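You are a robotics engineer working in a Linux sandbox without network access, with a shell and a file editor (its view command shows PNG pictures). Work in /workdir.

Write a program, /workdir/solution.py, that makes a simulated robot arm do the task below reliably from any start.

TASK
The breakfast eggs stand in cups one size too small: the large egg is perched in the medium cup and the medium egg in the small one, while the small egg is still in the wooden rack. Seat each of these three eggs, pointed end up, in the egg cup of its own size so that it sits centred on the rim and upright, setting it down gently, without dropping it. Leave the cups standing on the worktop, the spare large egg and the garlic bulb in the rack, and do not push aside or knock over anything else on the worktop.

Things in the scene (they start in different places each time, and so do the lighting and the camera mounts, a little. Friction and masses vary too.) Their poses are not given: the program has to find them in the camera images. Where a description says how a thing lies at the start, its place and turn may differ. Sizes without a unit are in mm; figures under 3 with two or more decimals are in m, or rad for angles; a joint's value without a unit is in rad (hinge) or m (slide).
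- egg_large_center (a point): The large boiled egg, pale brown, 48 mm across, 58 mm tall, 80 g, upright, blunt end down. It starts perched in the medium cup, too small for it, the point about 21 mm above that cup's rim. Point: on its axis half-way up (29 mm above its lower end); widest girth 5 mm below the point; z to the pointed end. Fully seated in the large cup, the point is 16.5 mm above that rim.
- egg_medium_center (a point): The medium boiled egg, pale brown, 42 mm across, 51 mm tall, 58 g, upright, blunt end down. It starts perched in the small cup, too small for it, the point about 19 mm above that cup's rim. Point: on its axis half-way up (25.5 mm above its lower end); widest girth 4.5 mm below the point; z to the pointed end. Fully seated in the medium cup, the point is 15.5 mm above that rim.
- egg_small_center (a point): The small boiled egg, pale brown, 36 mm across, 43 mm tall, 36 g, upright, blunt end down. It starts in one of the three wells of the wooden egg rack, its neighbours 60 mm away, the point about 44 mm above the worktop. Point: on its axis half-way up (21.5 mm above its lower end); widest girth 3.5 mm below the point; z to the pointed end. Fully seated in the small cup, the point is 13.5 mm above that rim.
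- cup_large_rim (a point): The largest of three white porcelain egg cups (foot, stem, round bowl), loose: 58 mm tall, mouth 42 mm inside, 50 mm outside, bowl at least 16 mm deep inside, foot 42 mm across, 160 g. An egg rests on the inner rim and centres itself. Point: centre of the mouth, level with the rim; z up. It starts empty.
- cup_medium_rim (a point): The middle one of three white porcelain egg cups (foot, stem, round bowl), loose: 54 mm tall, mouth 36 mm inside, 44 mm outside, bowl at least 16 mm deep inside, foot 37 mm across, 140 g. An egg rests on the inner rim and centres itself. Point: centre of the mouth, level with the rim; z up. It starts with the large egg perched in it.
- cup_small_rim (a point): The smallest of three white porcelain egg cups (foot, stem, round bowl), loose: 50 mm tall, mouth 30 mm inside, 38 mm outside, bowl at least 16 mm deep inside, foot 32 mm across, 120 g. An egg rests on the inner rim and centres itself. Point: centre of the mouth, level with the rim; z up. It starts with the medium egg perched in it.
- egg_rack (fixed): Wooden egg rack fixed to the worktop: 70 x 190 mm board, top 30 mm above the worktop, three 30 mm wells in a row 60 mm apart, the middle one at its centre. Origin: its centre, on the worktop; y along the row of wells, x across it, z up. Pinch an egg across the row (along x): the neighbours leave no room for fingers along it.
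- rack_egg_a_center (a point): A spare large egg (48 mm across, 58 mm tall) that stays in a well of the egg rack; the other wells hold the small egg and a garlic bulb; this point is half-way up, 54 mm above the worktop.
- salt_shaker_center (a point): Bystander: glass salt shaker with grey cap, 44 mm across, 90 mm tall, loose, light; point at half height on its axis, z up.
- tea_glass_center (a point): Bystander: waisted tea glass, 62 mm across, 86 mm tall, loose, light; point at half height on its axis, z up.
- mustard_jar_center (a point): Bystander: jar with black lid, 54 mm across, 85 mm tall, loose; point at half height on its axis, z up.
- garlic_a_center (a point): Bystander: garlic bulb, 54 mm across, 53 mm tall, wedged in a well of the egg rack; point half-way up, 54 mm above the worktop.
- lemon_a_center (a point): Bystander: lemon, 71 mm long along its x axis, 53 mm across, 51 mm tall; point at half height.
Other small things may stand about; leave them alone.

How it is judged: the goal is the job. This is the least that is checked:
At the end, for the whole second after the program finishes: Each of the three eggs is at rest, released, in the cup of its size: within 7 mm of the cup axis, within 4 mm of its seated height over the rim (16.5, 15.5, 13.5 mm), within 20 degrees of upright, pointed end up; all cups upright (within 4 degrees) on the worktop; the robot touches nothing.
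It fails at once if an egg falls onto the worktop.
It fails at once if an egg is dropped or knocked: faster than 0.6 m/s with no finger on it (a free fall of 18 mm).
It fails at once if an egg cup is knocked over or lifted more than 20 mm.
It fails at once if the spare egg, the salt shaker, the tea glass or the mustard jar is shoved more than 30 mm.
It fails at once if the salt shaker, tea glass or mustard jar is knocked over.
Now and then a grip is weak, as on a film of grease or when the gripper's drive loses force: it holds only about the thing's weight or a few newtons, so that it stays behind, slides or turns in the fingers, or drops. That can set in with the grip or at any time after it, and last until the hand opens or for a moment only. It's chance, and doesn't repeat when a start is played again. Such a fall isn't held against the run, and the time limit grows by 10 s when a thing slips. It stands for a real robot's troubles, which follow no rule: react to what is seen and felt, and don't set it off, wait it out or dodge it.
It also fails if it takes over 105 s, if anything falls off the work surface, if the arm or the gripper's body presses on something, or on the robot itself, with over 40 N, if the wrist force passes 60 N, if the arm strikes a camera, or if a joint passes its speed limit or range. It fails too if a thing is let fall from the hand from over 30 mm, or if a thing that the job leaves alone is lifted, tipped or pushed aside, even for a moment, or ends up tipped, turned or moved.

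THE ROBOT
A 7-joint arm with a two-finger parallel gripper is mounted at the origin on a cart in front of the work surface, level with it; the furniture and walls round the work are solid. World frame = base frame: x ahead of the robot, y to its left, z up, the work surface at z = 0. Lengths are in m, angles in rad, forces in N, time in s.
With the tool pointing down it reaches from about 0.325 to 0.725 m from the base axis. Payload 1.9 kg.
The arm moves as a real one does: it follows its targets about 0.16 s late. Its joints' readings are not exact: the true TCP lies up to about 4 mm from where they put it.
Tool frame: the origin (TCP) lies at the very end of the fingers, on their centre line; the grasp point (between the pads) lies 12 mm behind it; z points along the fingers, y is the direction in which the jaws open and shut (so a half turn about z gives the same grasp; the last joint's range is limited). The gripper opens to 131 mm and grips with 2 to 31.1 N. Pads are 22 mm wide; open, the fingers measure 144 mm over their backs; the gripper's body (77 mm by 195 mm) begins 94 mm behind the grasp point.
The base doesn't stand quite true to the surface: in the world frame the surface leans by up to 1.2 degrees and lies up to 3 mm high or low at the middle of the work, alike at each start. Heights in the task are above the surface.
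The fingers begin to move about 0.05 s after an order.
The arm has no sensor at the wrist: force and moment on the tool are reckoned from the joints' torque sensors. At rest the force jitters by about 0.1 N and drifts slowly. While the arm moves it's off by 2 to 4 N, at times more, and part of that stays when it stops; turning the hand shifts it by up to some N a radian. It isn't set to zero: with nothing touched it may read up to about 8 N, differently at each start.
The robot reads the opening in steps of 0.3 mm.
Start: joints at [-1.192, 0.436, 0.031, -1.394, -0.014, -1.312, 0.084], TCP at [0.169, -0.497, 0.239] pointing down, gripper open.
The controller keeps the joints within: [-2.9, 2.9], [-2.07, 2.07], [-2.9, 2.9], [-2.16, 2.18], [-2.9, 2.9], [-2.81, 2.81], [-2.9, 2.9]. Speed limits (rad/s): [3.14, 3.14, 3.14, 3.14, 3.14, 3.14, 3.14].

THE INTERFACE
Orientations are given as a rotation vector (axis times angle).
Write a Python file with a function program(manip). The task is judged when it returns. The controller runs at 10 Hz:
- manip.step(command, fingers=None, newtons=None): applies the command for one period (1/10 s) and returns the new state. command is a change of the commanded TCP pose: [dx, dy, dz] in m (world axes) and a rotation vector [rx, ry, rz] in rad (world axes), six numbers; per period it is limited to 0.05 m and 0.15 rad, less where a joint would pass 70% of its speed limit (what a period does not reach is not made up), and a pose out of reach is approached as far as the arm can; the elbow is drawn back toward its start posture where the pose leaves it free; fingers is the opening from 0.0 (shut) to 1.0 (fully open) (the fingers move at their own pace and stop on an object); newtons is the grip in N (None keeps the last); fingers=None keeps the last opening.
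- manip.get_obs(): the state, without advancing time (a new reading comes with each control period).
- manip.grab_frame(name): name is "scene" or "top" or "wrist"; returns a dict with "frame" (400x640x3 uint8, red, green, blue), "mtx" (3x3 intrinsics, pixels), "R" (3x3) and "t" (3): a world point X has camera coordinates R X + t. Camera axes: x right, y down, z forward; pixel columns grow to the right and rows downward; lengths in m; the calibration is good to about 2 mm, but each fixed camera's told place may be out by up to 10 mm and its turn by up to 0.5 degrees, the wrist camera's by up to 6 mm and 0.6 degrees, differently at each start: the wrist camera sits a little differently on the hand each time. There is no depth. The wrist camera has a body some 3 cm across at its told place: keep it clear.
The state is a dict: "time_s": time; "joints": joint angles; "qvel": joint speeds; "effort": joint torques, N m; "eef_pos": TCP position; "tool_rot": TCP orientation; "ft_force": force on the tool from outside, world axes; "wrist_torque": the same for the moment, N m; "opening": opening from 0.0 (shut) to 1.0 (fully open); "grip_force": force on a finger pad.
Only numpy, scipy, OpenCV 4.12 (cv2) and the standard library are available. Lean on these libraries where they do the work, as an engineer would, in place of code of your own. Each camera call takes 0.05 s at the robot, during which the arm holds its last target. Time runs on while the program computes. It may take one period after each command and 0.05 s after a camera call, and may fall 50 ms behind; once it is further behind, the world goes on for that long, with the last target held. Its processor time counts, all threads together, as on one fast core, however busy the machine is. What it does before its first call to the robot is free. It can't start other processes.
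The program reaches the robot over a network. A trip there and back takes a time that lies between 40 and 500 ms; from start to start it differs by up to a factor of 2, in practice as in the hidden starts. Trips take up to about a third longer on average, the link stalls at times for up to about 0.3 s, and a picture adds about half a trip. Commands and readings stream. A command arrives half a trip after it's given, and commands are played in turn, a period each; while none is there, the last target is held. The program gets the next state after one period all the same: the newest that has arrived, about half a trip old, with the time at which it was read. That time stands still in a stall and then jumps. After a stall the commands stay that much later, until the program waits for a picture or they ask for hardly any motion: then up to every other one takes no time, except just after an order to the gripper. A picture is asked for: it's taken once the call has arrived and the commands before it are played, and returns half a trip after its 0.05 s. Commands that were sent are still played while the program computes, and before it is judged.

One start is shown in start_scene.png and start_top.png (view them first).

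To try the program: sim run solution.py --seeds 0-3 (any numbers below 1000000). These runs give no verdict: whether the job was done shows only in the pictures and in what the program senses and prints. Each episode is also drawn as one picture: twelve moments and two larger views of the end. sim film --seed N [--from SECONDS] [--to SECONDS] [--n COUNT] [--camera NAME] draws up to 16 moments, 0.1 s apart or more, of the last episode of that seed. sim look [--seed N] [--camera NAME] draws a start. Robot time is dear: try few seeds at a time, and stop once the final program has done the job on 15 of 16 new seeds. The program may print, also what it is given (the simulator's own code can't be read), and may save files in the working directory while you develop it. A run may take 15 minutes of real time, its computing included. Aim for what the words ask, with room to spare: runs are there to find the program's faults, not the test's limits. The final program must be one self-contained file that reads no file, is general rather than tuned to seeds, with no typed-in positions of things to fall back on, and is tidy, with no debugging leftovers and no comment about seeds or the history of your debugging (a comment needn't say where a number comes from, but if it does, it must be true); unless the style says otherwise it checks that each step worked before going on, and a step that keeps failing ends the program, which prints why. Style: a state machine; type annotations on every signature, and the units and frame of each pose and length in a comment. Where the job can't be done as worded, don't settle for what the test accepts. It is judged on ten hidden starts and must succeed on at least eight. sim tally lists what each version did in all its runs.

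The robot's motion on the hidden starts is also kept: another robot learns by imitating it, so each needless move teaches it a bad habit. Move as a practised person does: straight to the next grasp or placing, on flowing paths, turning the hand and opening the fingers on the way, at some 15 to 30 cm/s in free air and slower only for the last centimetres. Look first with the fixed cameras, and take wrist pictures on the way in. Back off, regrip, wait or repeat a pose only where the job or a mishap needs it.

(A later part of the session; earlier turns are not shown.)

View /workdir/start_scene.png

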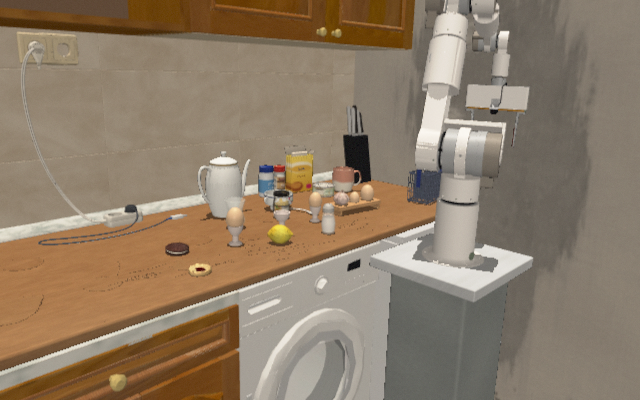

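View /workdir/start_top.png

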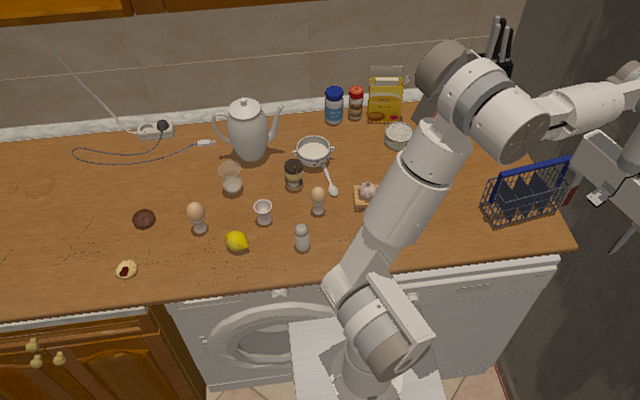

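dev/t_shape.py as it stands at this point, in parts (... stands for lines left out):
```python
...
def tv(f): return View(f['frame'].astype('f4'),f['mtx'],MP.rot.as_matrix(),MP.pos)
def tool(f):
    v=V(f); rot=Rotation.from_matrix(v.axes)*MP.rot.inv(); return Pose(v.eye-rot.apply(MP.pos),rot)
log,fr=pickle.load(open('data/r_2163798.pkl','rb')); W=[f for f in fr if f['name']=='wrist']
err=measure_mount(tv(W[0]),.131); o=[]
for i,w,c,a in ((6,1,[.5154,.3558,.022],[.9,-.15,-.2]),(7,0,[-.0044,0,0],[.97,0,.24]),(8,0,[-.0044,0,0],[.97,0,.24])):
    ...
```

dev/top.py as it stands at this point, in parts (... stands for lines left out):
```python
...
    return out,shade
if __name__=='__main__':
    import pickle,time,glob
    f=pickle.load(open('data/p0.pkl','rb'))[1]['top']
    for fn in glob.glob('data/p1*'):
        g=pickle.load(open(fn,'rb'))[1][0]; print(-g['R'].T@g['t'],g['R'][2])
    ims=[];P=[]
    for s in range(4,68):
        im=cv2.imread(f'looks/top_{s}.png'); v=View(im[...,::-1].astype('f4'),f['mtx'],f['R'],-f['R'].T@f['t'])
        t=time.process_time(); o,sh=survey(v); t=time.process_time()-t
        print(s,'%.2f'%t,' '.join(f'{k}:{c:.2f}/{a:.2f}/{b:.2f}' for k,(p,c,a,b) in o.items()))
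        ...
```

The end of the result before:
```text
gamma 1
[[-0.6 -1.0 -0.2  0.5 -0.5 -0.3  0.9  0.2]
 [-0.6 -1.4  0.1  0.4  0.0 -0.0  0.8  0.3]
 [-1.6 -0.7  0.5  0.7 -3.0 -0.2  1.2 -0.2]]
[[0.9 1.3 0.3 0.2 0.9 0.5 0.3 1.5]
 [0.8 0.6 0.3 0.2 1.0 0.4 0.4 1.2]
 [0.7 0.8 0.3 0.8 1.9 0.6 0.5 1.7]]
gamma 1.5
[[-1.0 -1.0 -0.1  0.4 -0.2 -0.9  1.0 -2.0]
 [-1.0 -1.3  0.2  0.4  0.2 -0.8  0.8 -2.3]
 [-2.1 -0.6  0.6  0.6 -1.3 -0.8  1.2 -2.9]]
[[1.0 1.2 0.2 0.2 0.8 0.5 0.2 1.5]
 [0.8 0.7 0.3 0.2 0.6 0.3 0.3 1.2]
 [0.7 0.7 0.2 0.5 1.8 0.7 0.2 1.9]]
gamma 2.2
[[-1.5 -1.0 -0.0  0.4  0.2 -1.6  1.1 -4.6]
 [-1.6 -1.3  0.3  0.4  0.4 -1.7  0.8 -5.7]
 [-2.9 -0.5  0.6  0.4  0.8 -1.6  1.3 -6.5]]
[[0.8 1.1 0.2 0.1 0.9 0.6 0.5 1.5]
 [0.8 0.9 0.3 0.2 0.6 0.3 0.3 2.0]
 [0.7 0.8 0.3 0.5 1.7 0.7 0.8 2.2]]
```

```bash
cd /workdir; python3 - <<'E'
import sys; sys.path.insert(0,'dev')
from ed import Ed
e=Ed()
e.rep("GAMMA = 2.2\n","GAMMA = 1.6  # edges blur about linearly in the pixel values raised to this power\n")
e.rep("FACETS = 0.00035","FACETS = 0.00058")
e.save()
E
cat > dev/t_cup.py <<'E'
import sys; sys.path.insert(0,'dev')
from t_off import *
import matplotlib
E
cat > dev/t_cup.py <<'E'
import sys; sys.path.insert(0,'dev')
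from t_off import *
np.set_printoptions(precision=2,floatmode='fixed')
def tv(f): return View(f['frame'].astype('f4'),f['mtx'],MP.rot.as_matrix(),MP.pos)
def tool(f):
    v=V(f); rot=Rotation.from_matrix(v.axes)*MP.rot.inv(); return Pose(v.eye-rot.apply(MP.pos),rot)
O=[]
for fn in sorted(glob.glob('data/r_*')):
    log,fr=pickle.load(open(fn,'rb')); W=[f for f in fr if f['name']=='wrist']
    if len(W)!=10 or fn<'data/r_216': continue
    err=measure_mount(tv(W[0]),.131); egg=LARGE
    a,b,c=W[1:4]; vt=lambda f:remounted(tv(f),err); vw=lambda f:vt(f).carried(tool(f))
    held,_=measure_egg(vt(b),egg,EggPose(-.0065*UP,-UP),np.array([.004,.001,.004]),.15)
    seat,_=measure_egg(vw(c),egg,EggPose(tool(c).outward(held.centre),UP),np.full(3,.004),.2)
    base=seat.centre-seat_height(egg,egg)*UP; v=vw(b); hm=hand_mask(vt(b),egg,held)
    cup,sh=measure_cup(v,egg,base,np.full(3,.02),hm); print(fn,(cup-base)*1e3,sh)
    cup,sh=measure_cup(v,egg,base,np.array([.02,.02,.00001]),hm)
    p=v.project(cup+np.array([.0244*circle(96)+.058*UP,.0204*circle(96)+.002*UP])); t=unit(np.roll(p,-1,1)-np.roll(p,1,1)); ol=p.reshape(-1,2),t.reshape(-1,2)[:,::-1]*[-1,1]
    ed,ok=find_edges(v,ol,np.array([.97,.88]),3)
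    cc=p[0].mean(0).astype(int)-[0,10]; r=48; s=5
    im=cv2.resize(v.image[cc[1]-r:cc[1]+r,cc[0]-r:cc[0]+r,::-1].astype('u1'),None,fx=s,fy=s,interpolation=0)
    for q,e_,k in zip(ol[0],ed,ok):
        if k: cv2.line(im,*[tuple(np.rint((z-cc+r+.5)*s-.5).astype(int).tolist()) for z in (q,q+4*(e_-q))],(0,255,0))
    O.append(im)
cv2.imwrite('m.png',np.vstack([np.hstack(O[i:i+4]) for i in (0,4,8)]))
E
OMP_NUM_THREADS=1 python3 dev/t_cup.py
```

View /workdir/m.png

```text
data/r_2160757.pkl [-0.09  0.69  2.79] 0.9286881305091916
data/r_2160780.pkl [-0.60  1.26 -1.66] 0.7940647898647974
data/r_2160792.pkl [-0.85  0.95 -1.42] 0.8719386172812021
data/r_2160798.pkl [-0.36  0.82 -0.20] 0.8729481112111109
data/r_2162788.pkl [0.25 0.80 1.42] 0.9237286529547319
data/r_2162818.pkl [0.37 1.22 2.22] 0.8725832072319138
data/r_2162820.pkl [-0.50  0.63 -0.39] 0.9044049136089644
data/r_2162846.pkl [-1.52  0.96 -2.70] 0.8385216821518207
data/r_2164955.pkl [-0.45  1.01 -0.45] 0.9243379610080079
data/r_2164967.pkl [-0.03  0.80  0.55] 0.9162180922828788
data/r_2165008.pkl [-0.85  1.29  0.56] 0.9006316873285906
data/r_2165036.pkl [0.04 0.50 0.65] 0.9000559690383382
```

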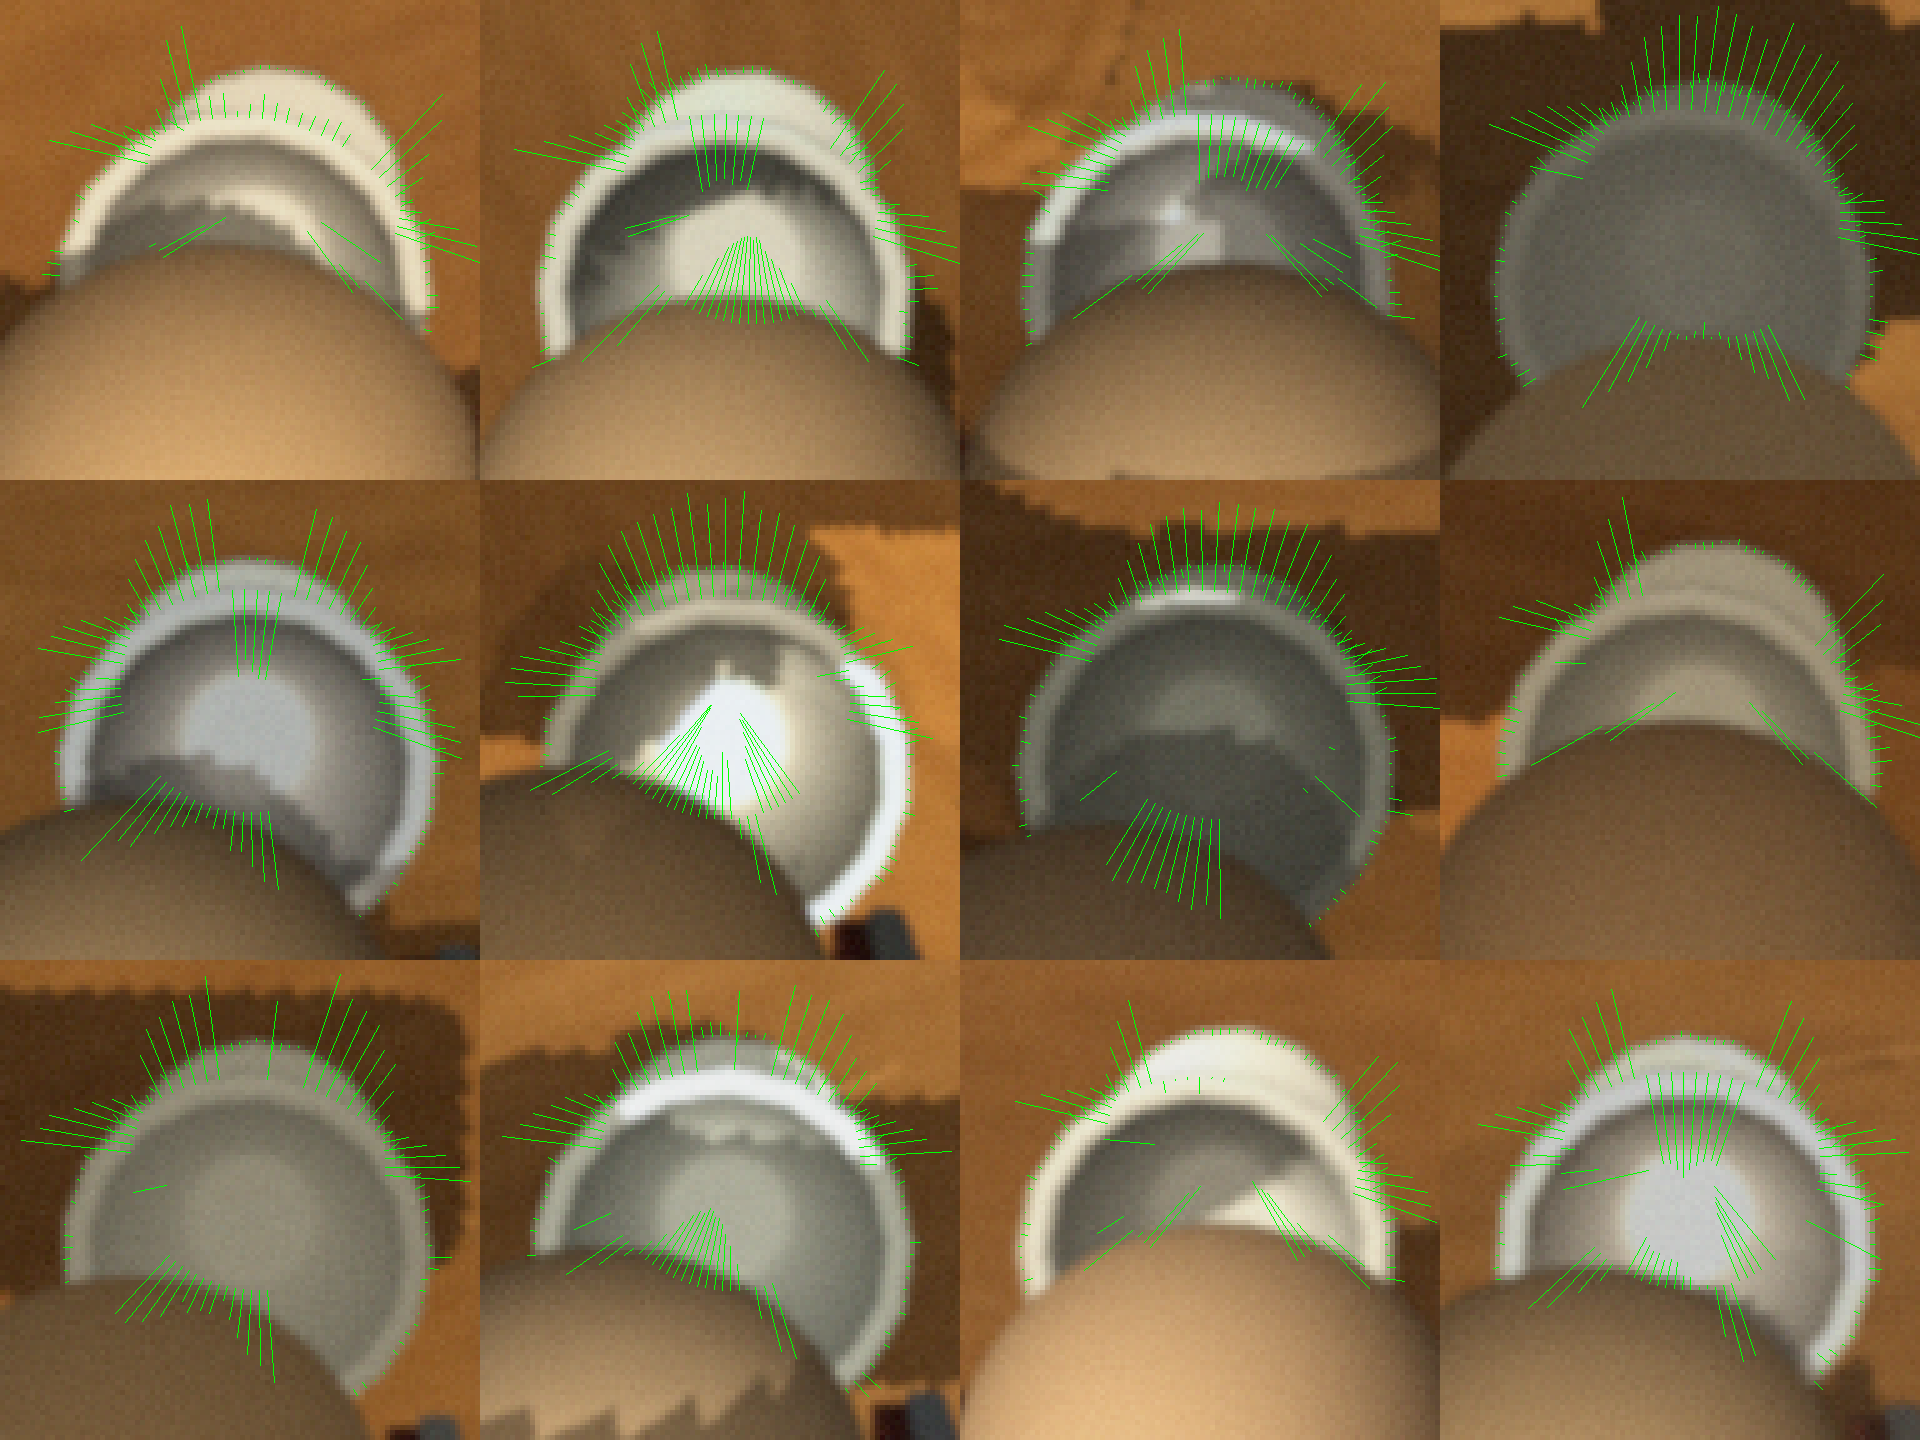

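```bash
cd /workdir; cat > dev/t_cab.py <<'E'
import sys; sys.path.insert(0,'dev')
from t_off import *
fr=pickle.load(open(sorted(glob.glob('data/p1*'))[0],'rb'))[1]
o=[]
for f in (fr[0],fr[1]):
    v=V(f); im=cv2.resize(f['frame'][...,::-1],None,fx=2,fy=2,interpolation=cv2.INTER_CUBIC)
    for (x,z),col in (((.55,.55),(0,255,0)),((.6,.6),(255,255,0)),((.55,.6),(0,0,255)),((.6,.55),(255,0,255)),((.5,.6),(0,255,255))):
        p=v.project(np.array([[x,-.7,z],[x,.9,z]]))*2; cv2.line(im,*[tuple(q) for q in p.astype(int).tolist()],col,1)
    o.append(im[:520])
cv2.imwrite('m.png',np.vstack(o))
E
python3 dev/t_cab.py
```

View /workdir/m.png

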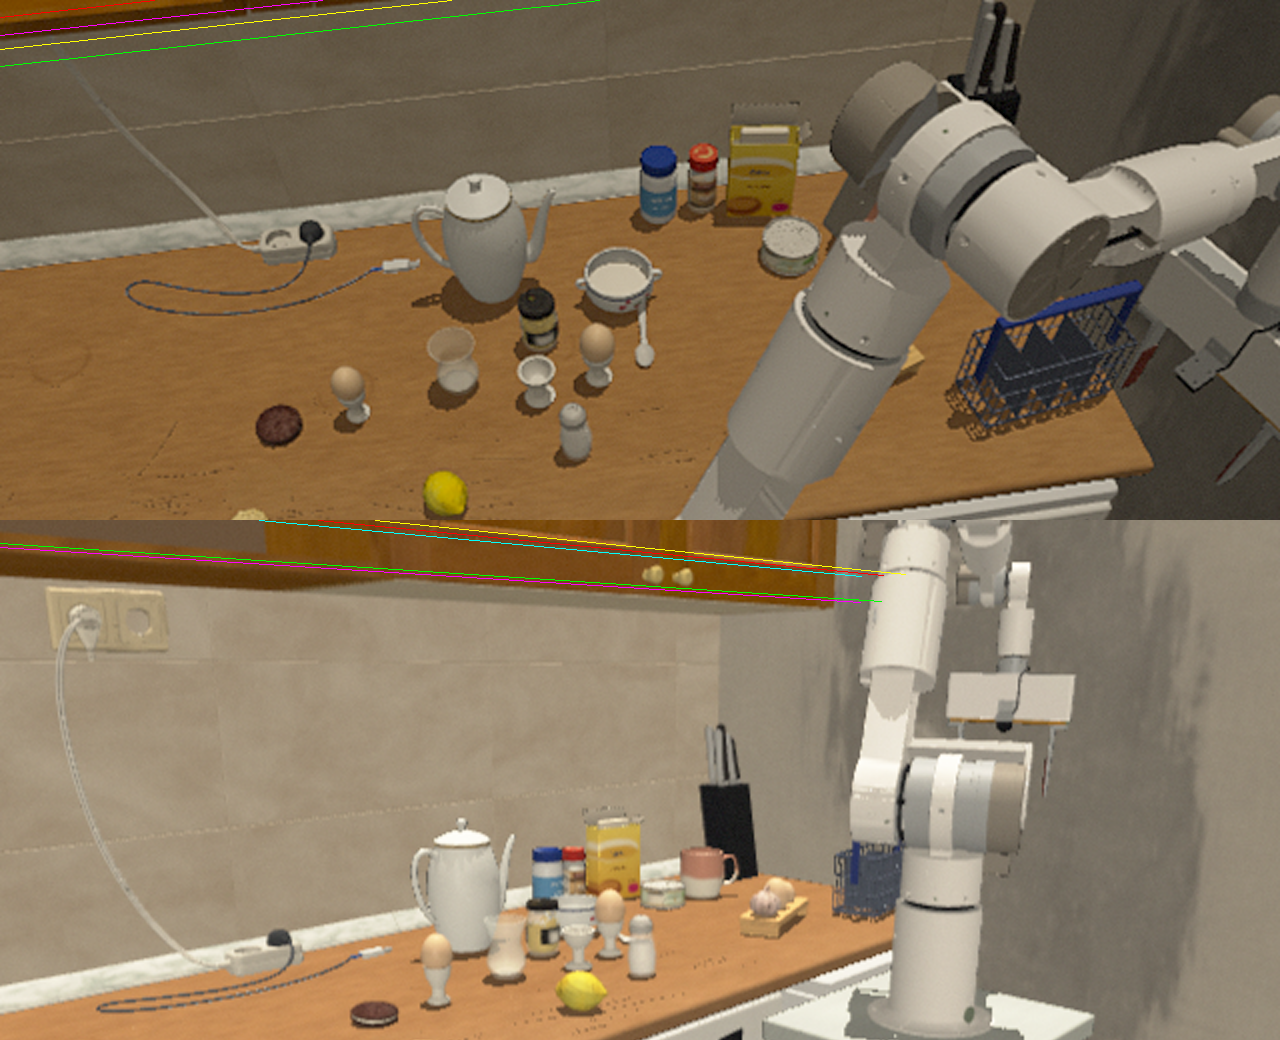

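```bash
cd /workdir; cat > solution.py <<'E'
"""Seat three boiled eggs, pointed end up, each in the egg cup of its own size.

The top camera finds the cups, the bystanders and the rack by their shapes. The wrist camera,
calibrated on the finger pads, measures each egg and cup by its outline just before the hand
comes down. The state machine `Job` moves the large, the medium and the small egg in turn.

Lengths are in m, angles in rad, forces in N and times in s; places in a picture are in px.
"World" is the robot's base frame. "Tool" has its origin at the finger tips, z along the
fingers and y along the jaws. An egg's place is the centre of its widest girth; a cup's or
a bystander's place is the centre of its foot.
"""
from __future__ import annotations

from collections import Counter
from collections.abc import Callable
from dataclasses import dataclass, replace
from enum import Enum, auto
from itertools import product
from operator import itemgetter
from typing import Any

import cv2
import numpy as np
from scipy.optimize import least_squares, linear_sum_assignment
from scipy.spatial.distance import cdist, pdist
from scipy.spatial.transform import Rotation
from scipy.special import betainc

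cv2.setNumThreads(1)

Array = np.ndarray
UP = np.array([0.0, 0.0, 1.0])  # unit vector along z


class Failure(Exception):
    """The job cannot go on; the message says why."""


# ---------------------------------------------------------------- the things and the hand


@dataclass(frozen=True)
class Size:
    """An egg, half a ball topped by half an ellipsoid, and the cup made for it."""

    name: str
    radius: float  # m, egg: of the widest girth
    tip: float  # m, egg: from that girth to the pointed end
    height: float  # m, cup: from the worktop to the rim
    mouth: float  # m, cup: inner radius of the rim
    rim: float  # m, cup: outer radius of the rim
    foot: float  # m, cup: radius of the foot


@dataclass
class EggPose:
    """An egg's pose; its user says in which frame."""

    centre: Array  # m, centre of the widest girth
    axis: Array  # unit vector toward the pointed end


LARGE = Size("large", 0.024, 0.034, 0.058, 0.021, 0.025, 0.021)
MEDIUM = Size("medium", 0.021, 0.030, 0.054, 0.018, 0.022, 0.0185)
SMALL = Size("small", 0.018, 0.025, 0.050, 0.015, 0.019, 0.016)
CUPS = {size.name: size for size in (LARGE, MEDIUM, SMALL)}
RACK_TOP = 0.030  # m above the worktop
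RACK_HALF_WIDTH = 0.042  # m, radius of discs round the wells that cover the board
WELL_RADIUS = 0.015  # m
WELL_PITCH = 0.060  # m between neighbouring wells
BULK = {  # m: radius and height of an upright cylinder round each thing; cups and well with an egg in them
    "large": (0.025, 0.104), "medium": (0.024, 0.104), "small": (0.021, 0.095),
    "salt": (0.022, 0.090), "glass": (0.031, 0.086), "jar": (0.027, 0.085), "lemon": (0.036, 0.051),
    "well": (0.018, 0.066), "spare": (0.024, 0.083), "garlic": (0.027, 0.081),
}
FULL_GAP = 0.131  # m between the open pads
FINGER_HALF_WIDTH, FINGER_THICKNESS, FINGER_LENGTH = 0.011, 0.0065, 0.106  # m, along tool x, y and z


def resting_height(egg: Size, holder: str | None) -> float:
    """Height (m above the worktop) of an egg's girth in a cup, in a well of the rack, or (None) lying free."""
    if holder is None:
        return egg.radius
    height, mouth = (RACK_TOP, WELL_RADIUS) if holder == "well" else (CUPS[holder].height, CUPS[holder].mouth)
    return height + float(np.sqrt(egg.radius**2 - mouth**2))


# ---------------------------------------------------------------- geometry


def unit(vectors: Array) -> Array:
    """The vectors along the last axis, scaled to length 1."""
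    return vectors / np.linalg.norm(vectors, axis=-1, keepdims=True)


def angle_between(a: Array, b: Array) -> float:
    """Angle (rad) between two unit vectors of one frame."""
    return float(np.arccos(np.clip(a @ b, -1.0, 1.0)))


def flat_distance(a: Array, b: Array) -> float:
    """Distance (m) between two points of the world frame, seen from above."""
    return float(np.linalg.norm(a[:2] - b[:2]))


def circle(count: int) -> Array:
    """Points spread evenly round the unit circle in the x-y plane."""
    angles = np.arange(count) * 2 * np.pi / count
    return np.c_[np.cos(angles), np.sin(angles), np.zeros(count)]


def leaning(angle: float) -> list[Array]:
    """Six unit vectors (world) at an angle (rad) from upright, spread evenly round it."""
    return list(np.cos(angle) * UP + np.sin(angle) * circle(6))


@dataclass
class Pose:
    """A frame given in its parent frame."""

    pos: Array  # m
    rot: Rotation

    def outward(self, points: Array) -> Array:
        """Points (m) of this frame, in the parent frame."""
        return self.rot.apply(points) + self.pos

    def inward(self, points: Array) -> Array:
        """Points (m) of the parent frame, in this frame."""
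        return self.rot.inv().apply(points - self.pos)


@dataclass
class View:
    """A picture with the camera that took it, in the world or the tool frame."""

    image: Array  # float32 RGB
    intrinsics: Array  # px
    axes: Array  # columns: the camera's x, y and z axes
    eye: Array  # m, the camera's place

    def project(self, points: Array) -> Array:
        """Pixels (column, row) of points (m, the view's frame)."""
        rays = (points - self.eye) @ (self.axes @ self.intrinsics.T)
        return rays[..., :2] / rays[..., 2:]

    def on_plane(self, pixels: Array, z: float) -> Array:
        """The points (m, the view's frame) at height z (m) that are seen at pixels."""
        rays = np.insert(pixels, 2, 1, axis=-1) @ np.linalg.inv(self.axes @ self.intrinsics.T)
        return self.eye + rays * (z - self.eye[2]) / rays[..., 2:]

    def carried(self, pose: Pose) -> View:
        """This view in the parent frame of `pose`, which is the view's present frame."""
        return replace(self, axes=pose.rot.as_matrix() @ self.axes, eye=pose.outward(self.eye))


# ---------------------------------------------------------------- finding things by their shapes

# A look is a list of turned parts, painted in order: a profile of (height above the worktop, radius)
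# in m, and its shade (paleness: wood 0, porcelain 1; darkness: 0 to 1).
Look = list[tuple[list[tuple[float, float]], tuple[float, float]]]
PORCELAIN, SHELL = (1.0, 0.0), (0.45, 0.0)
ANCHOR = 0.045  # m above the worktop: the point of a look's axis that a match gives
NO_FIT = 9.0  # misfit outside the region searched


def cup_look(cup: Size) -> Look:
    """An empty egg cup."""
    return [([(0.0, cup.foot), (0.003, cup.foot), (0.009, 0.008), (cup.height - 0.030, 0.008),
              (cup.height - 0.018, 0.75 * cup.rim), (cup.height, cup.rim)], PORCELAIN)]


def egg_look(egg: Size, girth: float) -> Look:
    """An upright egg with its girth at a height (m above the worktop)."""
    slope = np.linspace(-0.7, np.pi / 2, 9)
    heights = girth + np.sin(slope) * np.where(slope > 0, egg.tip, egg.radius)
    return [(list(zip(heights, egg.radius * np.cos(slope))), SHELL)]


WORKTOP_LOOKS: dict[str, Look] = {
    "large": cup_look(LARGE),
    "medium": cup_look(MEDIUM) + egg_look(LARGE, resting_height(LARGE, "medium")),
    "small": cup_look(SMALL) + egg_look(MEDIUM, resting_height(MEDIUM, "small")),
    "salt": [([(0.0, 0.019), (0.030, 0.022), (0.065, 0.016), (0.078, 0.017), (0.090, 0.008)], (0.95, 0.0))],
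    "glass": [([(0.020, 0.028), (0.052, 0.022), (0.086, 0.031)], (0.47, 0.0)),
              ([(0.0, 0.020), (0.020, 0.027)], (0.82, 0.0))],
    "jar": [([(0.0, 0.026), (0.065, 0.027)], (0.3, 0.0)), ([(0.072, 0.025), (0.085, 0.025)], (0.7, 1.0))],
    "lemon": [([(0.005, 0.015), (0.025, 0.030), (0.045, 0.018)], (-0.5, 0.0))],
}
RACK_LOOKS: dict[str, Look] = {
    "well": egg_look(SMALL, resting_height(SMALL, "well")),
    "spare": egg_look(LARGE, resting_height(LARGE, "well")),
    "garlic": [([(0.036, 0.020), (0.048, 0.027), (0.062, 0.020), (0.078, 0.004)], (0.7, 0.0))],
}


def disc(size: int) -> Array:
    """A round structuring element, `size` px across."""
    return cv2.getStructuringElement(cv2.MORPH_ELLIPSE, (size, size))


def polygon_mask(view: View, corners: Array) -> Array:
    """Mask of the convex hull of some pixels."""
    mask = np.zeros(view.image.shape[:2], np.uint8)
    cv2.fillConvexPoly(mask, cv2.convexHull(np.rint(corners).astype(np.int32)), 1)
    return mask > 0


def cylinder_mask(view: View, cylinders: Array) -> Array:
    """Mask of the pixels that upright cylinders cover; a row is x, y, radius and height (m, world)."""
    mask = np.zeros(view.image.shape[:2], bool)
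    for x, y, radius, height in cylinders:
        ring = [x, y, 0.0] + radius * circle(12)
        mask |= polygon_mask(view, view.project(np.vstack([ring, ring + height * UP])))
    return mask


def reach_region(view: View) -> Array:
    """Mask of the pixels that look on the worktop, in and a little beyond the arm's reach; view in the world."""
    rows, columns = view.image.shape[:2]
    points = view.on_plane(np.stack(np.meshgrid(np.arange(2, columns, 4), np.arange(2, rows, 4)), -1), ANCHOR)
    inside = (points[..., 0] > 0.28) & (np.linalg.norm(points, axis=-1) < 0.78)  # m, world
    return cv2.resize(inside.astype(np.uint8), (columns, rows), interpolation=cv2.INTER_NEAREST) > 0


def shades(view: View) -> Array:
    """Paleness and darkness of each pixel. Paleness rests on blue / red, which shadows leave alone."""
    red = view.image[..., 0] + 2
    ratio = (view.image[..., 2] + 2) / red
    worktop = reach_region(view) & (ratio < 0.6)
    if not worktop.any():
        raise Failure("the worktop is not in the picture")
    wood = np.median(ratio[worktop][::7])
    whites = ratio[(ratio > 0.72) & (red > 100)]
    white = np.median(whites[::7]) if whites.size > 5000 else 0.9
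    pale = np.clip((ratio - wood) / (white - wood), -0.5, 1.0)
    dark = np.clip((0.75 - red / np.median(red[worktop][::7])) / 0.3, 0.0, 1.0) * (pale > 0.2)
    return cv2.GaussianBlur(np.dstack([pale, dark]).astype(np.float32), (0, 0), 0.7)


def open_region(view: View, shade: Array) -> Array:
    """Mask of the worktop in reach, without big pale things such as the arm itself."""
    big = cv2.morphologyEx((shade[..., 0] > 0.6).astype(np.uint8), cv2.MORPH_OPEN, disc(27))
    return reach_region(view) & (big == 0)


def draw_look(view: View, look: Look, base: Array, ground: float) -> tuple[Array, Array, Array]:
    """Template, mask and anchor pixel of a look standing at `base` (m, world) on paleness `ground`."""
    anchor = view.project(base + ANCHOR * UP)
    ring = circle(16)
    parts = [view.project(base + np.array([z * UP + r * ring for z, r in profile])) - anchor for profile, _ in look]
    points = np.vstack(parts).reshape(-1, 2)
    margin = int(max(2, np.ptp(points[:, 0]) / 12))  # px of ground round the look that count too
    corner = np.floor(points.min(0)).astype(int) - margin - 1
    width, height = np.ceil(points.max(0)).astype(int) + margin + 2 - corner
    fine = np.full((4 * height, 4 * width, 3), (ground, 0, 0), np.float32)
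    for rings, (_, shade) in zip(parts, look):
        rings = np.rint((rings - corner) * 4 + 1.5).astype(np.int32)
        for i in range(len(rings) - 1):
            cv2.fillConvexPoly(fine, cv2.convexHull(rings[i:i + 2].reshape(-1, 2)), (*shade, 1.0))
    drawn = cv2.resize(fine, (width, height), interpolation=cv2.INTER_AREA)
    mask = cv2.dilate((drawn[..., 2] > 0.4).astype(np.uint8), disc(2 * margin + 1))
    channels = 2 if drawn[..., 1].any() else 1
    return np.atleast_3d(cv2.GaussianBlur(drawn[..., :channels], (0, 0), 0.8)), mask, -corner


def misfit_map(view: View, shade: Array, look: Look, region: Array, tile: int, ground: float = 0.0) -> Array:
    """How badly a look fits with its anchor at each pixel of a region: 0 is perfect, 1 like bare wood.

    The look is drawn anew for each square of `tile` px, as perspective changes it.
    """
    misfit = np.full(region.shape, NO_FIT, np.float32)
    left, top, width, height = cv2.boundingRect(region.astype(np.uint8))
    for y, x in product(range(top, top + height, tile), range(left, left + width, tile)):
        part = region[y:min(y + tile, top + height), x:min(x + tile, left + width)]
        if not part.any():
            continue
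        rows, columns = part.shape
        base = view.on_plane(np.array([x + columns / 2, y + rows / 2]), ANCHOR) - ANCHOR * UP
        template, mask, anchor = draw_look(view, look, base, ground)
        ys = np.arange(rows + template.shape[0] - 1) + y - anchor[1]
        xs = np.arange(columns + template.shape[1] - 1) + x - anchor[0]
        window = shade.take(ys, 0, mode="clip").take(xs, 1, mode="clip")[..., :template.shape[2]]
        errors = cv2.matchTemplate(window, template, cv2.TM_SQDIFF, mask=mask)
        misfit[y:y + rows, x:x + columns] = np.where(part, errors / np.sum(template[mask > 0] ** 2), NO_FIT)
    return misfit


def dips(misfit: Array, limit: float) -> Array:
    """Pixels (column, row) of a misfit map's local minima below a limit, the lowest first."""
    found = (misfit < limit) & (misfit == cv2.erode(misfit, np.ones((15, 15), np.uint8)))
    return np.argwhere(found)[np.argsort(misfit[found]), ::-1]


def find_standing_things(view: View) -> dict[str, Array]:
    """Places (m, world) of the cups as they start and of the bystanders, in a top view."""
    shade = shades(view)
    region = open_region(view, shade)
    maps = [misfit_map(view, shade, look, region, 64) for look in WORKTOP_LOOKS.values()]
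    sites = dips(np.min(maps, axis=0), 0.7)
    near = np.array([cv2.erode(misfit, np.ones((11, 11), np.uint8))[sites[:, 1], sites[:, 0]] for misfit in maps])
    places = {}
    for kind, site in zip(*linear_sum_assignment(np.log(near + 0.01))):
        if near[kind, site] < 0.7:
            x, y = np.maximum(sites[site] - 5, 0)
            best = cv2.minMaxLoc(maps[kind][y:y + 11, x:x + 11])[2]
            places[list(WORKTOP_LOOKS)[kind]] = view.on_plane(np.add(best, (x, y)), ANCHOR) - ANCHOR * UP
    return places


def find_rack(view: View) -> dict[str, Array]:
    """Places (m, world) of the small egg's well, the spare egg and the garlic in a top view, if all show."""
    shade = shades(view)
    region = open_region(view, shade)
    candidates = []
    for look in RACK_LOOKS.values():
        misfit = misfit_map(view, shade, look, region, 128, ground=0.12)
        candidates.append([(misfit[y, x], view.on_plane(np.array([x, y]), ANCHOR) - ANCHOR * UP)
                           for x, y in dips(misfit, 0.25)[:8]])
    rows = []
    for triple in product(*candidates):
        misfits, places = zip(*triple)
        if np.abs(np.sort(pdist(places)) - np.array([1, 1, 2]) * WELL_PITCH).max() < 0.008:  # m
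            rows.append((sum(misfits), places))
    return dict(zip(RACK_LOOKS, min(rows, key=itemgetter(0))[1])) if rows else {}


def find_other_things(views: list[View], known: Array) -> Array:
    """Cylinders round whatever all top views show on the worktop besides the known ones (rows in m, world)."""
    grid = np.stack(np.meshgrid(np.arange(0.30, 0.86, 0.01), np.arange(-0.65, 0.70, 0.01)), -1).reshape(-1, 2)
    columns = np.array([np.c_[grid, np.full(len(grid), z)] for z in np.arange(0.005, 0.23, 0.01)])  # m, world
    filled = np.ones(columns.shape[:2], bool)
    for view in views:
        solid = (np.abs(shades(view)[..., 0]) > 0.3) & ~cylinder_mask(view, known + [0, 0, 0.004, 0.004])
        pixels = view.project(columns).astype(np.float32)
        filled &= cv2.remap(solid.astype(np.uint8), pixels, None, cv2.INTER_NEAREST) > 0
    heights = 0.01 * np.cumprod(filled, axis=0).sum(0)  # m above the worktop
    return np.c_[grid, 0.007 + 0.07 * heights, heights][heights > 0]  # tall things may overhang their foot


def find_loose_eggs(view: View, egg: Size, known: Array) -> Array:
    """Places (m, world) where an egg may lie on the worktop, clear of the known cylinders; likeliest first."""
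    ball = replace(egg, radius=1.08 * egg.radius, tip=1.08 * egg.radius)
    region = reach_region(view) & ~cylinder_mask(view, known)
    misfit = misfit_map(view, shades(view), egg_look(ball, ANCHOR), region, 160)
    return view.on_plane(dips(misfit, 0.45)[:4], egg.radius)


def spot_egg(view: View, egg: Size, guess: Array, within: float) -> Array:
    """Rough place (m, world) of an egg that is `within` (m) sideways of a guess, in a wrist view."""
    region = polygon_mask(view, view.project(guess + within * circle(12)))
    if not region.any():
        return guess
    misfit = misfit_map(view, shades(view), egg_look(egg, ANCHOR), region, max(region.shape))
    return view.on_plane(np.array(cv2.minMaxLoc(misfit)[2]), guess[2])


# ---------------------------------------------------------------- measuring things by their outlines

Outline = tuple[Array, Array]  # pixels, and their outward unit normals in the picture
PAD_TINT, CUP_TINT = np.array([0.38, 0.33]), np.array([0.97, 0.88])  # green / red and blue / red
SHELL_BLUES = (0.40, 0.73)  # least and most blue / red of an egg
# A finger's red pad as the wrist camera sees it; m, tool frame, y counted out from the gap's edge.
PAD_END, PAD_ROOT, PAD_HALF_WIDTH, PAD_FACE, PAD_BACK = -0.0045, -0.0652, 0.0095, -0.0003, 0.0026
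FACETS = 0.00058  # m by which a cup's faceted outline lies inside its stated radius
GAMMA = 1.6  # edges blur about linearly in the pixel values raised to this power
EDGE_NOISE = 0.4  # px
EDGE_BIAS = 0.18  # px by which all edges of an outline may lie out or in together
SEEN, WELL_SEEN = 0.5, 0.82  # shares of an outline that have to lie on edges


def tint(colours: Array) -> Array:
    """Green / red and blue / red of RGB colours."""
    return (colours[..., 1:] + 2) / (colours[..., :1] + 2)


def find_edges(view: View, outline: Outline, own_tint: Array, reach: float) -> tuple[Array, Array]:
    """Pixels where a tint ends, up to `reach` (px) along an outline's normals, and which of them are clear."""
    points, normals = outline
    along = np.arange(-reach - 3, reach + 3.1, 0.5)  # px
    grid = (points[:, None] + along[:, None] * normals[:, None]).astype(np.float32)
    profiles = cv2.remap(view.image, grid, None, cv2.INTER_LINEAR, borderMode=cv2.BORDER_REPLICATE)
    smooth = cv2.blur(profiles, (3, 1))
    inner, outer = smooth[:, 1:-9], smooth[:, 9:-1]  # the colours 2 px to either side of each sample
    score = (np.minimum(np.linalg.norm(tint(outer) - own_tint, axis=-1), 0.3)
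             - np.linalg.norm(tint(inner) - own_tint, axis=-1)
             + 0.1 * np.linalg.norm(tint(inner) - tint(outer), axis=-1))
    ray, at = np.arange(len(points)), score.argmax(1)
    clear = score[ray, at] > 0.04
    for _ in range(2):
        # Square to the inner colour, its shading drops out and a clean step up to the outer colour is left.
        own, other = unit((inner[ray, at] + 1) ** GAMMA), (outer[ray, at] + 1) ** GAMMA
        square = other - np.sum(other * own, axis=1, keepdims=True) * own
        light = (profiles[ray[:, None], at[:, None] + np.arange(1, 10)] + 1) ** GAMMA
        rise = np.einsum("rsc,rc->rs", light, square) / (np.sum(square**2, axis=1, keepdims=True) + 1e-3)
        offsets = along[at + 9] + 0.25 - 0.5 * np.clip(rise, -0.5, 1.5).sum(1)
        at = np.clip(np.rint((offsets - along[5]) * 2).astype(int), 0, score.shape[1] - 1)
    edges = points + offsets[:, None] * normals
    return edges, clear & np.all((edges > 3) & (edges < np.array(view.image.shape[1::-1]) - 4), axis=1)


def robust_residuals(values: Array, slopes: Array, gaps: Array) -> Array:
    """Residuals of `slopes @ values = gaps` under a Cauchy loss, and of the values being near 0."""
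    errors = gaps - slopes @ values
    return np.r_[np.sign(errors) * np.sqrt(np.log1p(errors**2)), values]


def fit_outline(view: View, model: Callable[[Array], Outline], spread: Array, own_tint: Array,
                reaches: tuple[float, ...], visible: Callable[[Array], Array] | None = None,
                start: Array | None = None) -> tuple[Array, float]:
    """Fit a model's parameters, each expected to be 0 within its `spread`, to the edges of a tint.

    Edges are sought within each of the `reaches` (px) in turn. Returns the parameters and the
    share of the visible outline that lies on an edge.
    """
    scaled = np.r_[np.zeros(len(spread)) if start is None else start / spread, 0.0]  # the last is the edge bias
    share = 0.0
    for reach in reaches:
        values = scaled[:-1] * spread
        points, normals = model(values)
        shown = np.ones(len(points), bool) if visible is None else visible(values)
        edges, clear = find_edges(view, (points, normals), own_tint, reach)
        used = clear & shown
        if used.sum() < 12:
            return values, 0.0
        nudged = np.array([model(values + 0.01 * nudge)[0] for nudge in np.diag(spread)])
        slopes = np.c_[np.sum((nudged - points) * normals, axis=-1).T / 0.01, np.full(len(points), EDGE_BIAS)][used]
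        gaps = np.sum((edges - points) * normals, axis=1)[used] + slopes[:, :-1] @ scaled[:-1]  # px
        noise = max(EDGE_NOISE, reach / 7)  # px
        scaled = least_squares(robust_residuals, scaled, args=(slopes / noise, gaps / noise),
                               method="lm", ftol=1e-4, max_nfev=150).x
        share = np.exp(-((gaps - slopes @ scaled) ** 2)).sum() / shown.sum()
    return scaled[:-1] * spread, float(share)


def remounted(view: View, error: Array) -> View:
    """A view in the tool frame with its camera shifted (m, tool) and turned (rad, camera axes)."""
    return replace(view, axes=view.axes @ cv2.Rodrigues(error[3:])[0], eye=view.eye + error[:3])


def measure_mount(view: View, gap: float) -> Array | None:
    """The wrist camera's mounting error, from the pads of fingers `gap` (m) apart; view in the tool frame."""
    points, tangents = [], []  # m, tool
    for side in (-1, 1):
        face, back, x = side * (gap / 2 + PAD_FACE), side * (gap / 2 + PAD_BACK), PAD_HALF_WIDTH
        for first, last, count in (((x, back, PAD_END), (x, back, PAD_ROOT), 30),
                                   ((x, back, PAD_ROOT), (-x, back, PAD_ROOT), 14),
                                   ((-x, face, PAD_ROOT), (-x, face, PAD_END), 30),
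                                   ((-x, face, PAD_END), (x, face, PAD_END), 10)):
            points.append(np.linspace(first, last, count + 4)[2:-2])
            tangents.append(np.tile(side * np.subtract(last, first), (count, 1)))
    points, tangents = np.vstack(points), np.vstack(tangents)

    def model(error: Array) -> Outline:
        camera = remounted(view, error)
        pixels = camera.project(points)
        return pixels, unit(camera.project(points + 0.01 * tangents) - pixels)[:, ::-1] * [1, -1]

    error, share = fit_outline(view, model, np.full(6, 0.003), PAD_TINT, (22, 12, 5, 3))
    return error if share > SEEN else None


def egg_outline(view: View, egg: Size, pose: EggPose) -> Outline:
    """The silhouette of an egg whose pose is in the view's frame."""
    distance = np.linalg.norm(pose.centre - view.eye)  # m
    sight = (pose.centre - view.eye) / distance
    across = unit(view.axes[:, 0] - (view.axes[:, 0] @ sight) * sight)
    normals = around = circle(96)[:, :2] @ [across, np.cross(sight, across)]
    for _ in range(3):  # tip each tangent plane until it passes through the eye
        stretch = (egg.tip**2 - egg.radius**2) * np.maximum(normals @ pose.axis, 0)
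        touch = egg.radius**2 * normals + stretch[:, None] * pose.axis
        extent = np.sqrt(np.sum(touch * normals, axis=1, keepdims=True))  # m from the centre to the plane
        normals = around * np.sqrt(1 - (extent / distance) ** 2) - extent / distance * sight
    return view.project(pose.centre + touch / extent), unit(normals @ view.axes[:, :2])


def fit_egg(view: View, egg: Size, guess: EggPose, spread: Array, lean: float, start: Array) -> tuple[EggPose, float]:
    """An egg's pose and the share of its outline seen, all in the view's frame.

    The guess is good to `spread` (m, by axis) and `lean` (rad); the fit begins at the place `start` (m).
    """
    square = np.linalg.svd(guess.axis[None])[2][1:]

    def pose(change: Array) -> EggPose:
        return EggPose(guess.centre + change[:3], cv2.Rodrigues(change[3:] @ square)[0] @ guess.axis)

    def model(change: Array) -> Outline:
        return egg_outline(view, egg, pose(change))

    begin = np.r_[start - guess.centre, 0, 0]
    pixels = model(begin)[0]
    inside = (0.6 * pixels + 0.4 * pixels.mean(0))[None].astype(np.float32)
    own_tint = np.median(tint(cv2.remap(view.image, inside, None, cv2.INTER_LINEAR)[0]), axis=0)
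    if not SHELL_BLUES[0] < own_tint[1] < SHELL_BLUES[1]:
        return guess, 0.0
    change, share = fit_outline(view, model, np.r_[spread, lean, lean], own_tint, (14, 7, 3, 3), start=begin)
    return pose(change), share


def measure_egg(view: View, egg: Size, centre: Array, axes: list[Array], spread: Array,
                start: Array | None = None) -> EggPose | None:
    """An egg's pose, if it shows near a place (m), good to `spread` (m, by axis); all in the view's frame.

    A single axis is trusted. Of several, each is tried as a rough guess until one fits well.
    """
    best, best_share = None, SEEN
    for axis in axes:
        pose, share = fit_egg(view, egg, EggPose(centre, axis), spread, 0.04 if len(axes) == 1 else 0.2,
                              centre if start is None else start)
        if share > WELL_SEEN:
            return pose
        if share > best_share + (0.0 if best is None else 0.05):
            best, best_share = pose, share
    return best


def measure_cup(view: View, cup: Size, guess: Array, spread: Array, hidden: Array) -> Array | None:
    """An empty cup's place (m, world), if it shows near a guess that is good to `spread` (m, by axis)."""
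    rings = np.array([radius * circle(96) + z * UP for radius, z in (  # m from the cup's place: rim, foot, belly
        (cup.rim - FACETS, cup.height), (cup.foot - FACETS, 0.002), (0.8 * cup.rim, cup.height - 0.015))])

    def model(shift: Array) -> Outline:
        pixels = view.project(guess + shift + rings[:2])
        tangents = unit(np.roll(pixels, -1, 1) - np.roll(pixels, 1, 1))
        return pixels.reshape(-1, 2), tangents.reshape(-1, 2)[:, ::-1] * [-1, 1]

    def visible(shift: Array) -> Array:
        rim, foot, belly = view.project(guess + shift + rings).astype(np.float32)
        on_silhouette = [max(cv2.pointPolygonTest(ring, tuple(pixel), True) for ring in (other, belly)) < -1.0
                         for own, other in ((rim, foot), (foot, rim)) for pixel in own]
        x, y = np.clip(np.vstack([rim, foot]).astype(int), 0, np.array(hidden.shape[::-1]) - 1).T
        return np.array(on_silhouette) & ~hidden[y, x]

    shift, share = fit_outline(view, model, spread, CUP_TINT, (20, 12, 5, 3), visible)
    return guess + shift if share > SEEN else None


def hand_mask(view: View, egg: Size, held: EggPose) -> Array:
    """Mask of the pixels that the fingers and the egg between them hide; all in the tool frame."""
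    mask = polygon_mask(view, egg_outline(view, egg, held)[0])
    for side in (-1, 1):
        corners = product((-FINGER_HALF_WIDTH, FINGER_HALF_WIDTH),
                          side * (egg.radius + np.array([0, FINGER_THICKNESS])), (0, -FINGER_LENGTH))
        mask |= polygon_mask(view, view.project(np.array(list(corners))))
    return cv2.dilate(mask.astype(np.uint8), disc(7)) > 0


# ---------------------------------------------------------------- the arm and its paths

# A stance is a TCP pose as five numbers: x, y, z (m, world), yaw and pitch (rad). At pitch 0 the
# fingers point straight down and tool x points along the yaw; pitch turns the hand about its jaws'
# axis, leaning it back from the yaw. A path is an array of stances, a row for each period.
Stance = Array
PERIOD = 0.1  # s
SPEED = 0.27  # m/s in free air
TURN_SPEED = 1.2  # rad/s
HOVER = 0.142  # m, world z of the TCP at which a carried egg clears the cups, eggs and bystanders
INNER_REACH = 0.37  # m from the base axis; paths bend to keep outside it
SHOULDER, UPPER_ARM, FOREARM, HAND = 0.282, 0.426, 0.353, 0.339  # m: height above the base, then link lengths


def orientation(yaw: float, pitch: float) -> Rotation:
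    """The tool's orientation (world) at a yaw and a pitch (rad)."""
    return Rotation.from_euler("ZXY", [yaw, np.pi, pitch])


def pose_of(stance: Stance) -> Pose:
    """The TCP pose (world) of a stance."""
    return Pose(stance[:3], orientation(*stance[3:]))


def hovering(stance: Stance, back: float = 0.0) -> Stance:
    """The stance at hovering height over another, set `back` (m) against its yaw."""
    return np.r_[stance[:2] - back * np.array([np.cos(stance[3]), np.sin(stance[3])]), HOVER, stance[3:]]


def within_reach(stance: Stance) -> bool:
    """Whether the arm can take a stance well clear of its joint limits and singular postures."""
    tool = pose_of(stance)
    wrist = tool.outward(-HAND * UP) - SHOULDER * UP  # m from the shoulder, world axes
    span = np.linalg.norm(wrist)
    if not 0.38 < span < 0.76:
        return False
    slope = np.arcsin(wrist[2] / span) - np.arccos((span**2 + FOREARM**2 - UPPER_ARM**2) / (2 * span * FOREARM))
    forearm = Rotation.from_euler("ZY", [np.arctan2(wrist[1], wrist[0]), np.pi / 2 - slope])
    roll, bend, twist = (forearm.inv() * tool.rot * Rotation.from_rotvec(np.pi * UP)).as_euler("ZYZ")  # rad
    return bool(abs(roll) < 1.4 and 0.35 < bend < 2.4 and abs(twist) < 2.5)


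def hand_points(gap: float) -> Array:
    """Points (m, tool) over the outside of the fingers, `gap` (m) apart, the body, the camera and the wrist."""
    back = gap / 2 + FINGER_THICKNESS
    return np.array([
        *product((-FINGER_HALF_WIDTH, FINGER_HALF_WIDTH), (-back, back), np.linspace(0, -FINGER_LENGTH, 7)),
        *product((-0.039, 0, 0.039), np.linspace(-0.098, 0.098, 7), (-FINGER_LENGTH, -0.17)),
        *product((0.056, 0.092), (-0.006, 0.035), (-0.16, -0.2)),
        *product((-0.045, 0.045), (-0.045, 0.045), (-0.22, -0.28, -HAND)),
    ])


def room_for(points: Array, cylinders: Array) -> float:
    """The least distance (m) from points to cylinders, sideways or above; all in the world frame."""
    sideways = cdist(points[:, :2], cylinders[:, :2]) - cylinders[:, 2]
    return float(np.maximum(sideways, points[:, 2:] - cylinders[:, 3]).min())


def eased(steps: int, rise: float, fall: float) -> Array:
    """Progress from 0 to 1, a row a step, of a smooth move; a greater `fall` ends it more slowly."""
    return betainc(rise, fall, np.arange(1, steps + 1) / steps)[:, None]


def cruising(seconds: float) -> Array:
    """Progress from 0 to 1, a row a step, of a move that would take `seconds` (s) at its top speed."""
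    speeds = np.convolve(np.ones(int(seconds / PERIOD) + 1), np.hanning(7)[1:-1])
    return (np.cumsum(speeds) / speeds.sum())[:, None]


def overlap(start: Stance, first: Array, second: Array, delay: int) -> Array:
    """The path of two moves away from a stance, the second beginning `delay` steps after the first."""
    steps = max(len(first), delay + len(second))
    path = start + np.pad(first, ((0, steps - len(first)), (0, 0)), mode="edge")
    path[delay:] += np.pad(second, ((0, steps - delay - len(second)), (0, 0)), mode="edge")
    return path


def path_over(start: Stance, goal: Stance) -> Array:
    """A path that rises to the goal's height if need be and, nearly there, sweeps across to the goal."""
    rise = np.r_[0, 0, max(goal[2] - start[2], 0.0), 0, 0]
    change = goal - start - rise
    up = eased(int(3.9 + 40 * rise[2]), 3, 3)
    on = cruising(max(np.linalg.norm(change[:3]) / SPEED, np.linalg.norm(change[3:]) / TURN_SPEED))
    sweep = on * change
    sweep[:, 2] *= on[:, 0] ** 2  # any height is given up late
    track = start[:2] + sweep[:, :2]  # m, world
    radii = np.linalg.norm(track, axis=1)
    sweep[:, :2] += 4 * on * (1 - on) * max(min(INNER_REACH, radii[0], radii[-1]) - radii.min(), 0.0) * unit(track)
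    return overlap(start, up * rise, sweep, int(np.argmax((1 - up) * rise[2] < 0.035)))


def path_down(start: Stance, goal: Stance, steps: int) -> Array:
    """A path that lines up over the goal early and comes down on it, ever more slowly, in so many steps."""
    drop = (goal - start) * [0, 0, 1, 0, 0]
    change = goal - start - drop
    lining_up = int(3 + np.linalg.norm(change[:2]) / 0.015 + np.linalg.norm(change[3:]) / 0.08)  # steps
    return overlap(start, eased(lining_up, 2, 2) * change, eased(steps, 2, 4) * drop, lining_up - 3)


class Arm:
    """The robot, with the stance it was last sent to."""

    def __init__(self, manip: Any) -> None:
        self.manip = manip
        self.state = self.earlier = manip.get_obs()  # the last two readings
        self.sent = self.pose()  # world: what the commands so far add up to
        heading = self.sent.rot.apply([1.0, 0.0, 0.0])
        self.stance: Stance = np.r_[self.sent.pos, np.arctan2(heading[1], heading[0]), 0.0]
        self.mount = Pose(np.zeros(3), Rotation.identity())  # the wrist camera as told, tool frame
        self.mount_error = np.zeros(6)  # m in the tool frame, then rad about the camera's axes

    def pose(self) -> Pose:
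        """The TCP pose as read (world)."""
        return Pose(np.array(self.state["eef_pos"]), Rotation.from_rotvec(self.state["tool_rot"]))

    def gap(self) -> float:
        """The distance (m) between the pads, as read."""
        return self.state["opening"] * FULL_GAP

    def force(self) -> Array:
        """The force on the tool (N, world), with its drifting offset."""
        return np.array(self.state["ft_force"])

    def at_rest(self) -> bool:
        """Whether the last two readings show the TCP slower than 4 mm/s."""
        elapsed = self.state["time_s"] - self.earlier["time_s"]
        return bool(np.linalg.norm(self.pose().pos - self.earlier["eef_pos"]) < 0.004 * elapsed)

    def arrived(self) -> bool:
        """Whether the TCP is read within 3 mm and 0.02 rad of where it was sent."""
        tool = self.pose()
        return bool(np.linalg.norm(tool.pos - self.sent.pos) < 0.003
                    and (tool.rot * self.sent.rot.inv()).magnitude() < 0.02)

    def step(self, stance: Stance | None = None, gap: float | None = None, grip: float | None = None) -> None:
        """Spend one period going to a stance, a finger gap (m) and a grip (N); None keeps each as it is."""
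        command = np.zeros(6)
        if stance is not None:
            pose = pose_of(stance)
            command = np.r_[pose.pos - self.sent.pos, (pose.rot * self.sent.rot.inv()).as_rotvec()]
            self.stance, self.sent = stance, pose
        self.earlier, self.state = self.state, self.manip.step(command, None if gap is None else gap / FULL_GAP, grip)

    def follow(self, path: Array, alarm: Callable[[], bool] | None = None, gap: float | None = None) -> bool:
        """Run along a path, setting the gap (m) half-way; False if the alarm cut that short."""
        for i, stance in enumerate(path):
            self.step(stance, gap if i == len(path) // 2 else None)
            if alarm is not None and alarm():
                return False
        return True

    def wait_for(self, condition: Callable[[], bool], seconds: float) -> bool:
        """Hold still until a condition is met, for `seconds` (s) at most."""
        for _ in range(round(seconds / PERIOD)):
            if condition():
                return True
            self.step()
        return condition()

    def count_from_reading(self) -> None:
        """Count the next commands from where the arm is read to be."""
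        self.sent = self.pose()
        self.stance = np.r_[self.sent.pos, self.stance[3:]]

    def confirm_stance(self) -> None:
        """Allow for whatever part of the commands the arm has not followed."""
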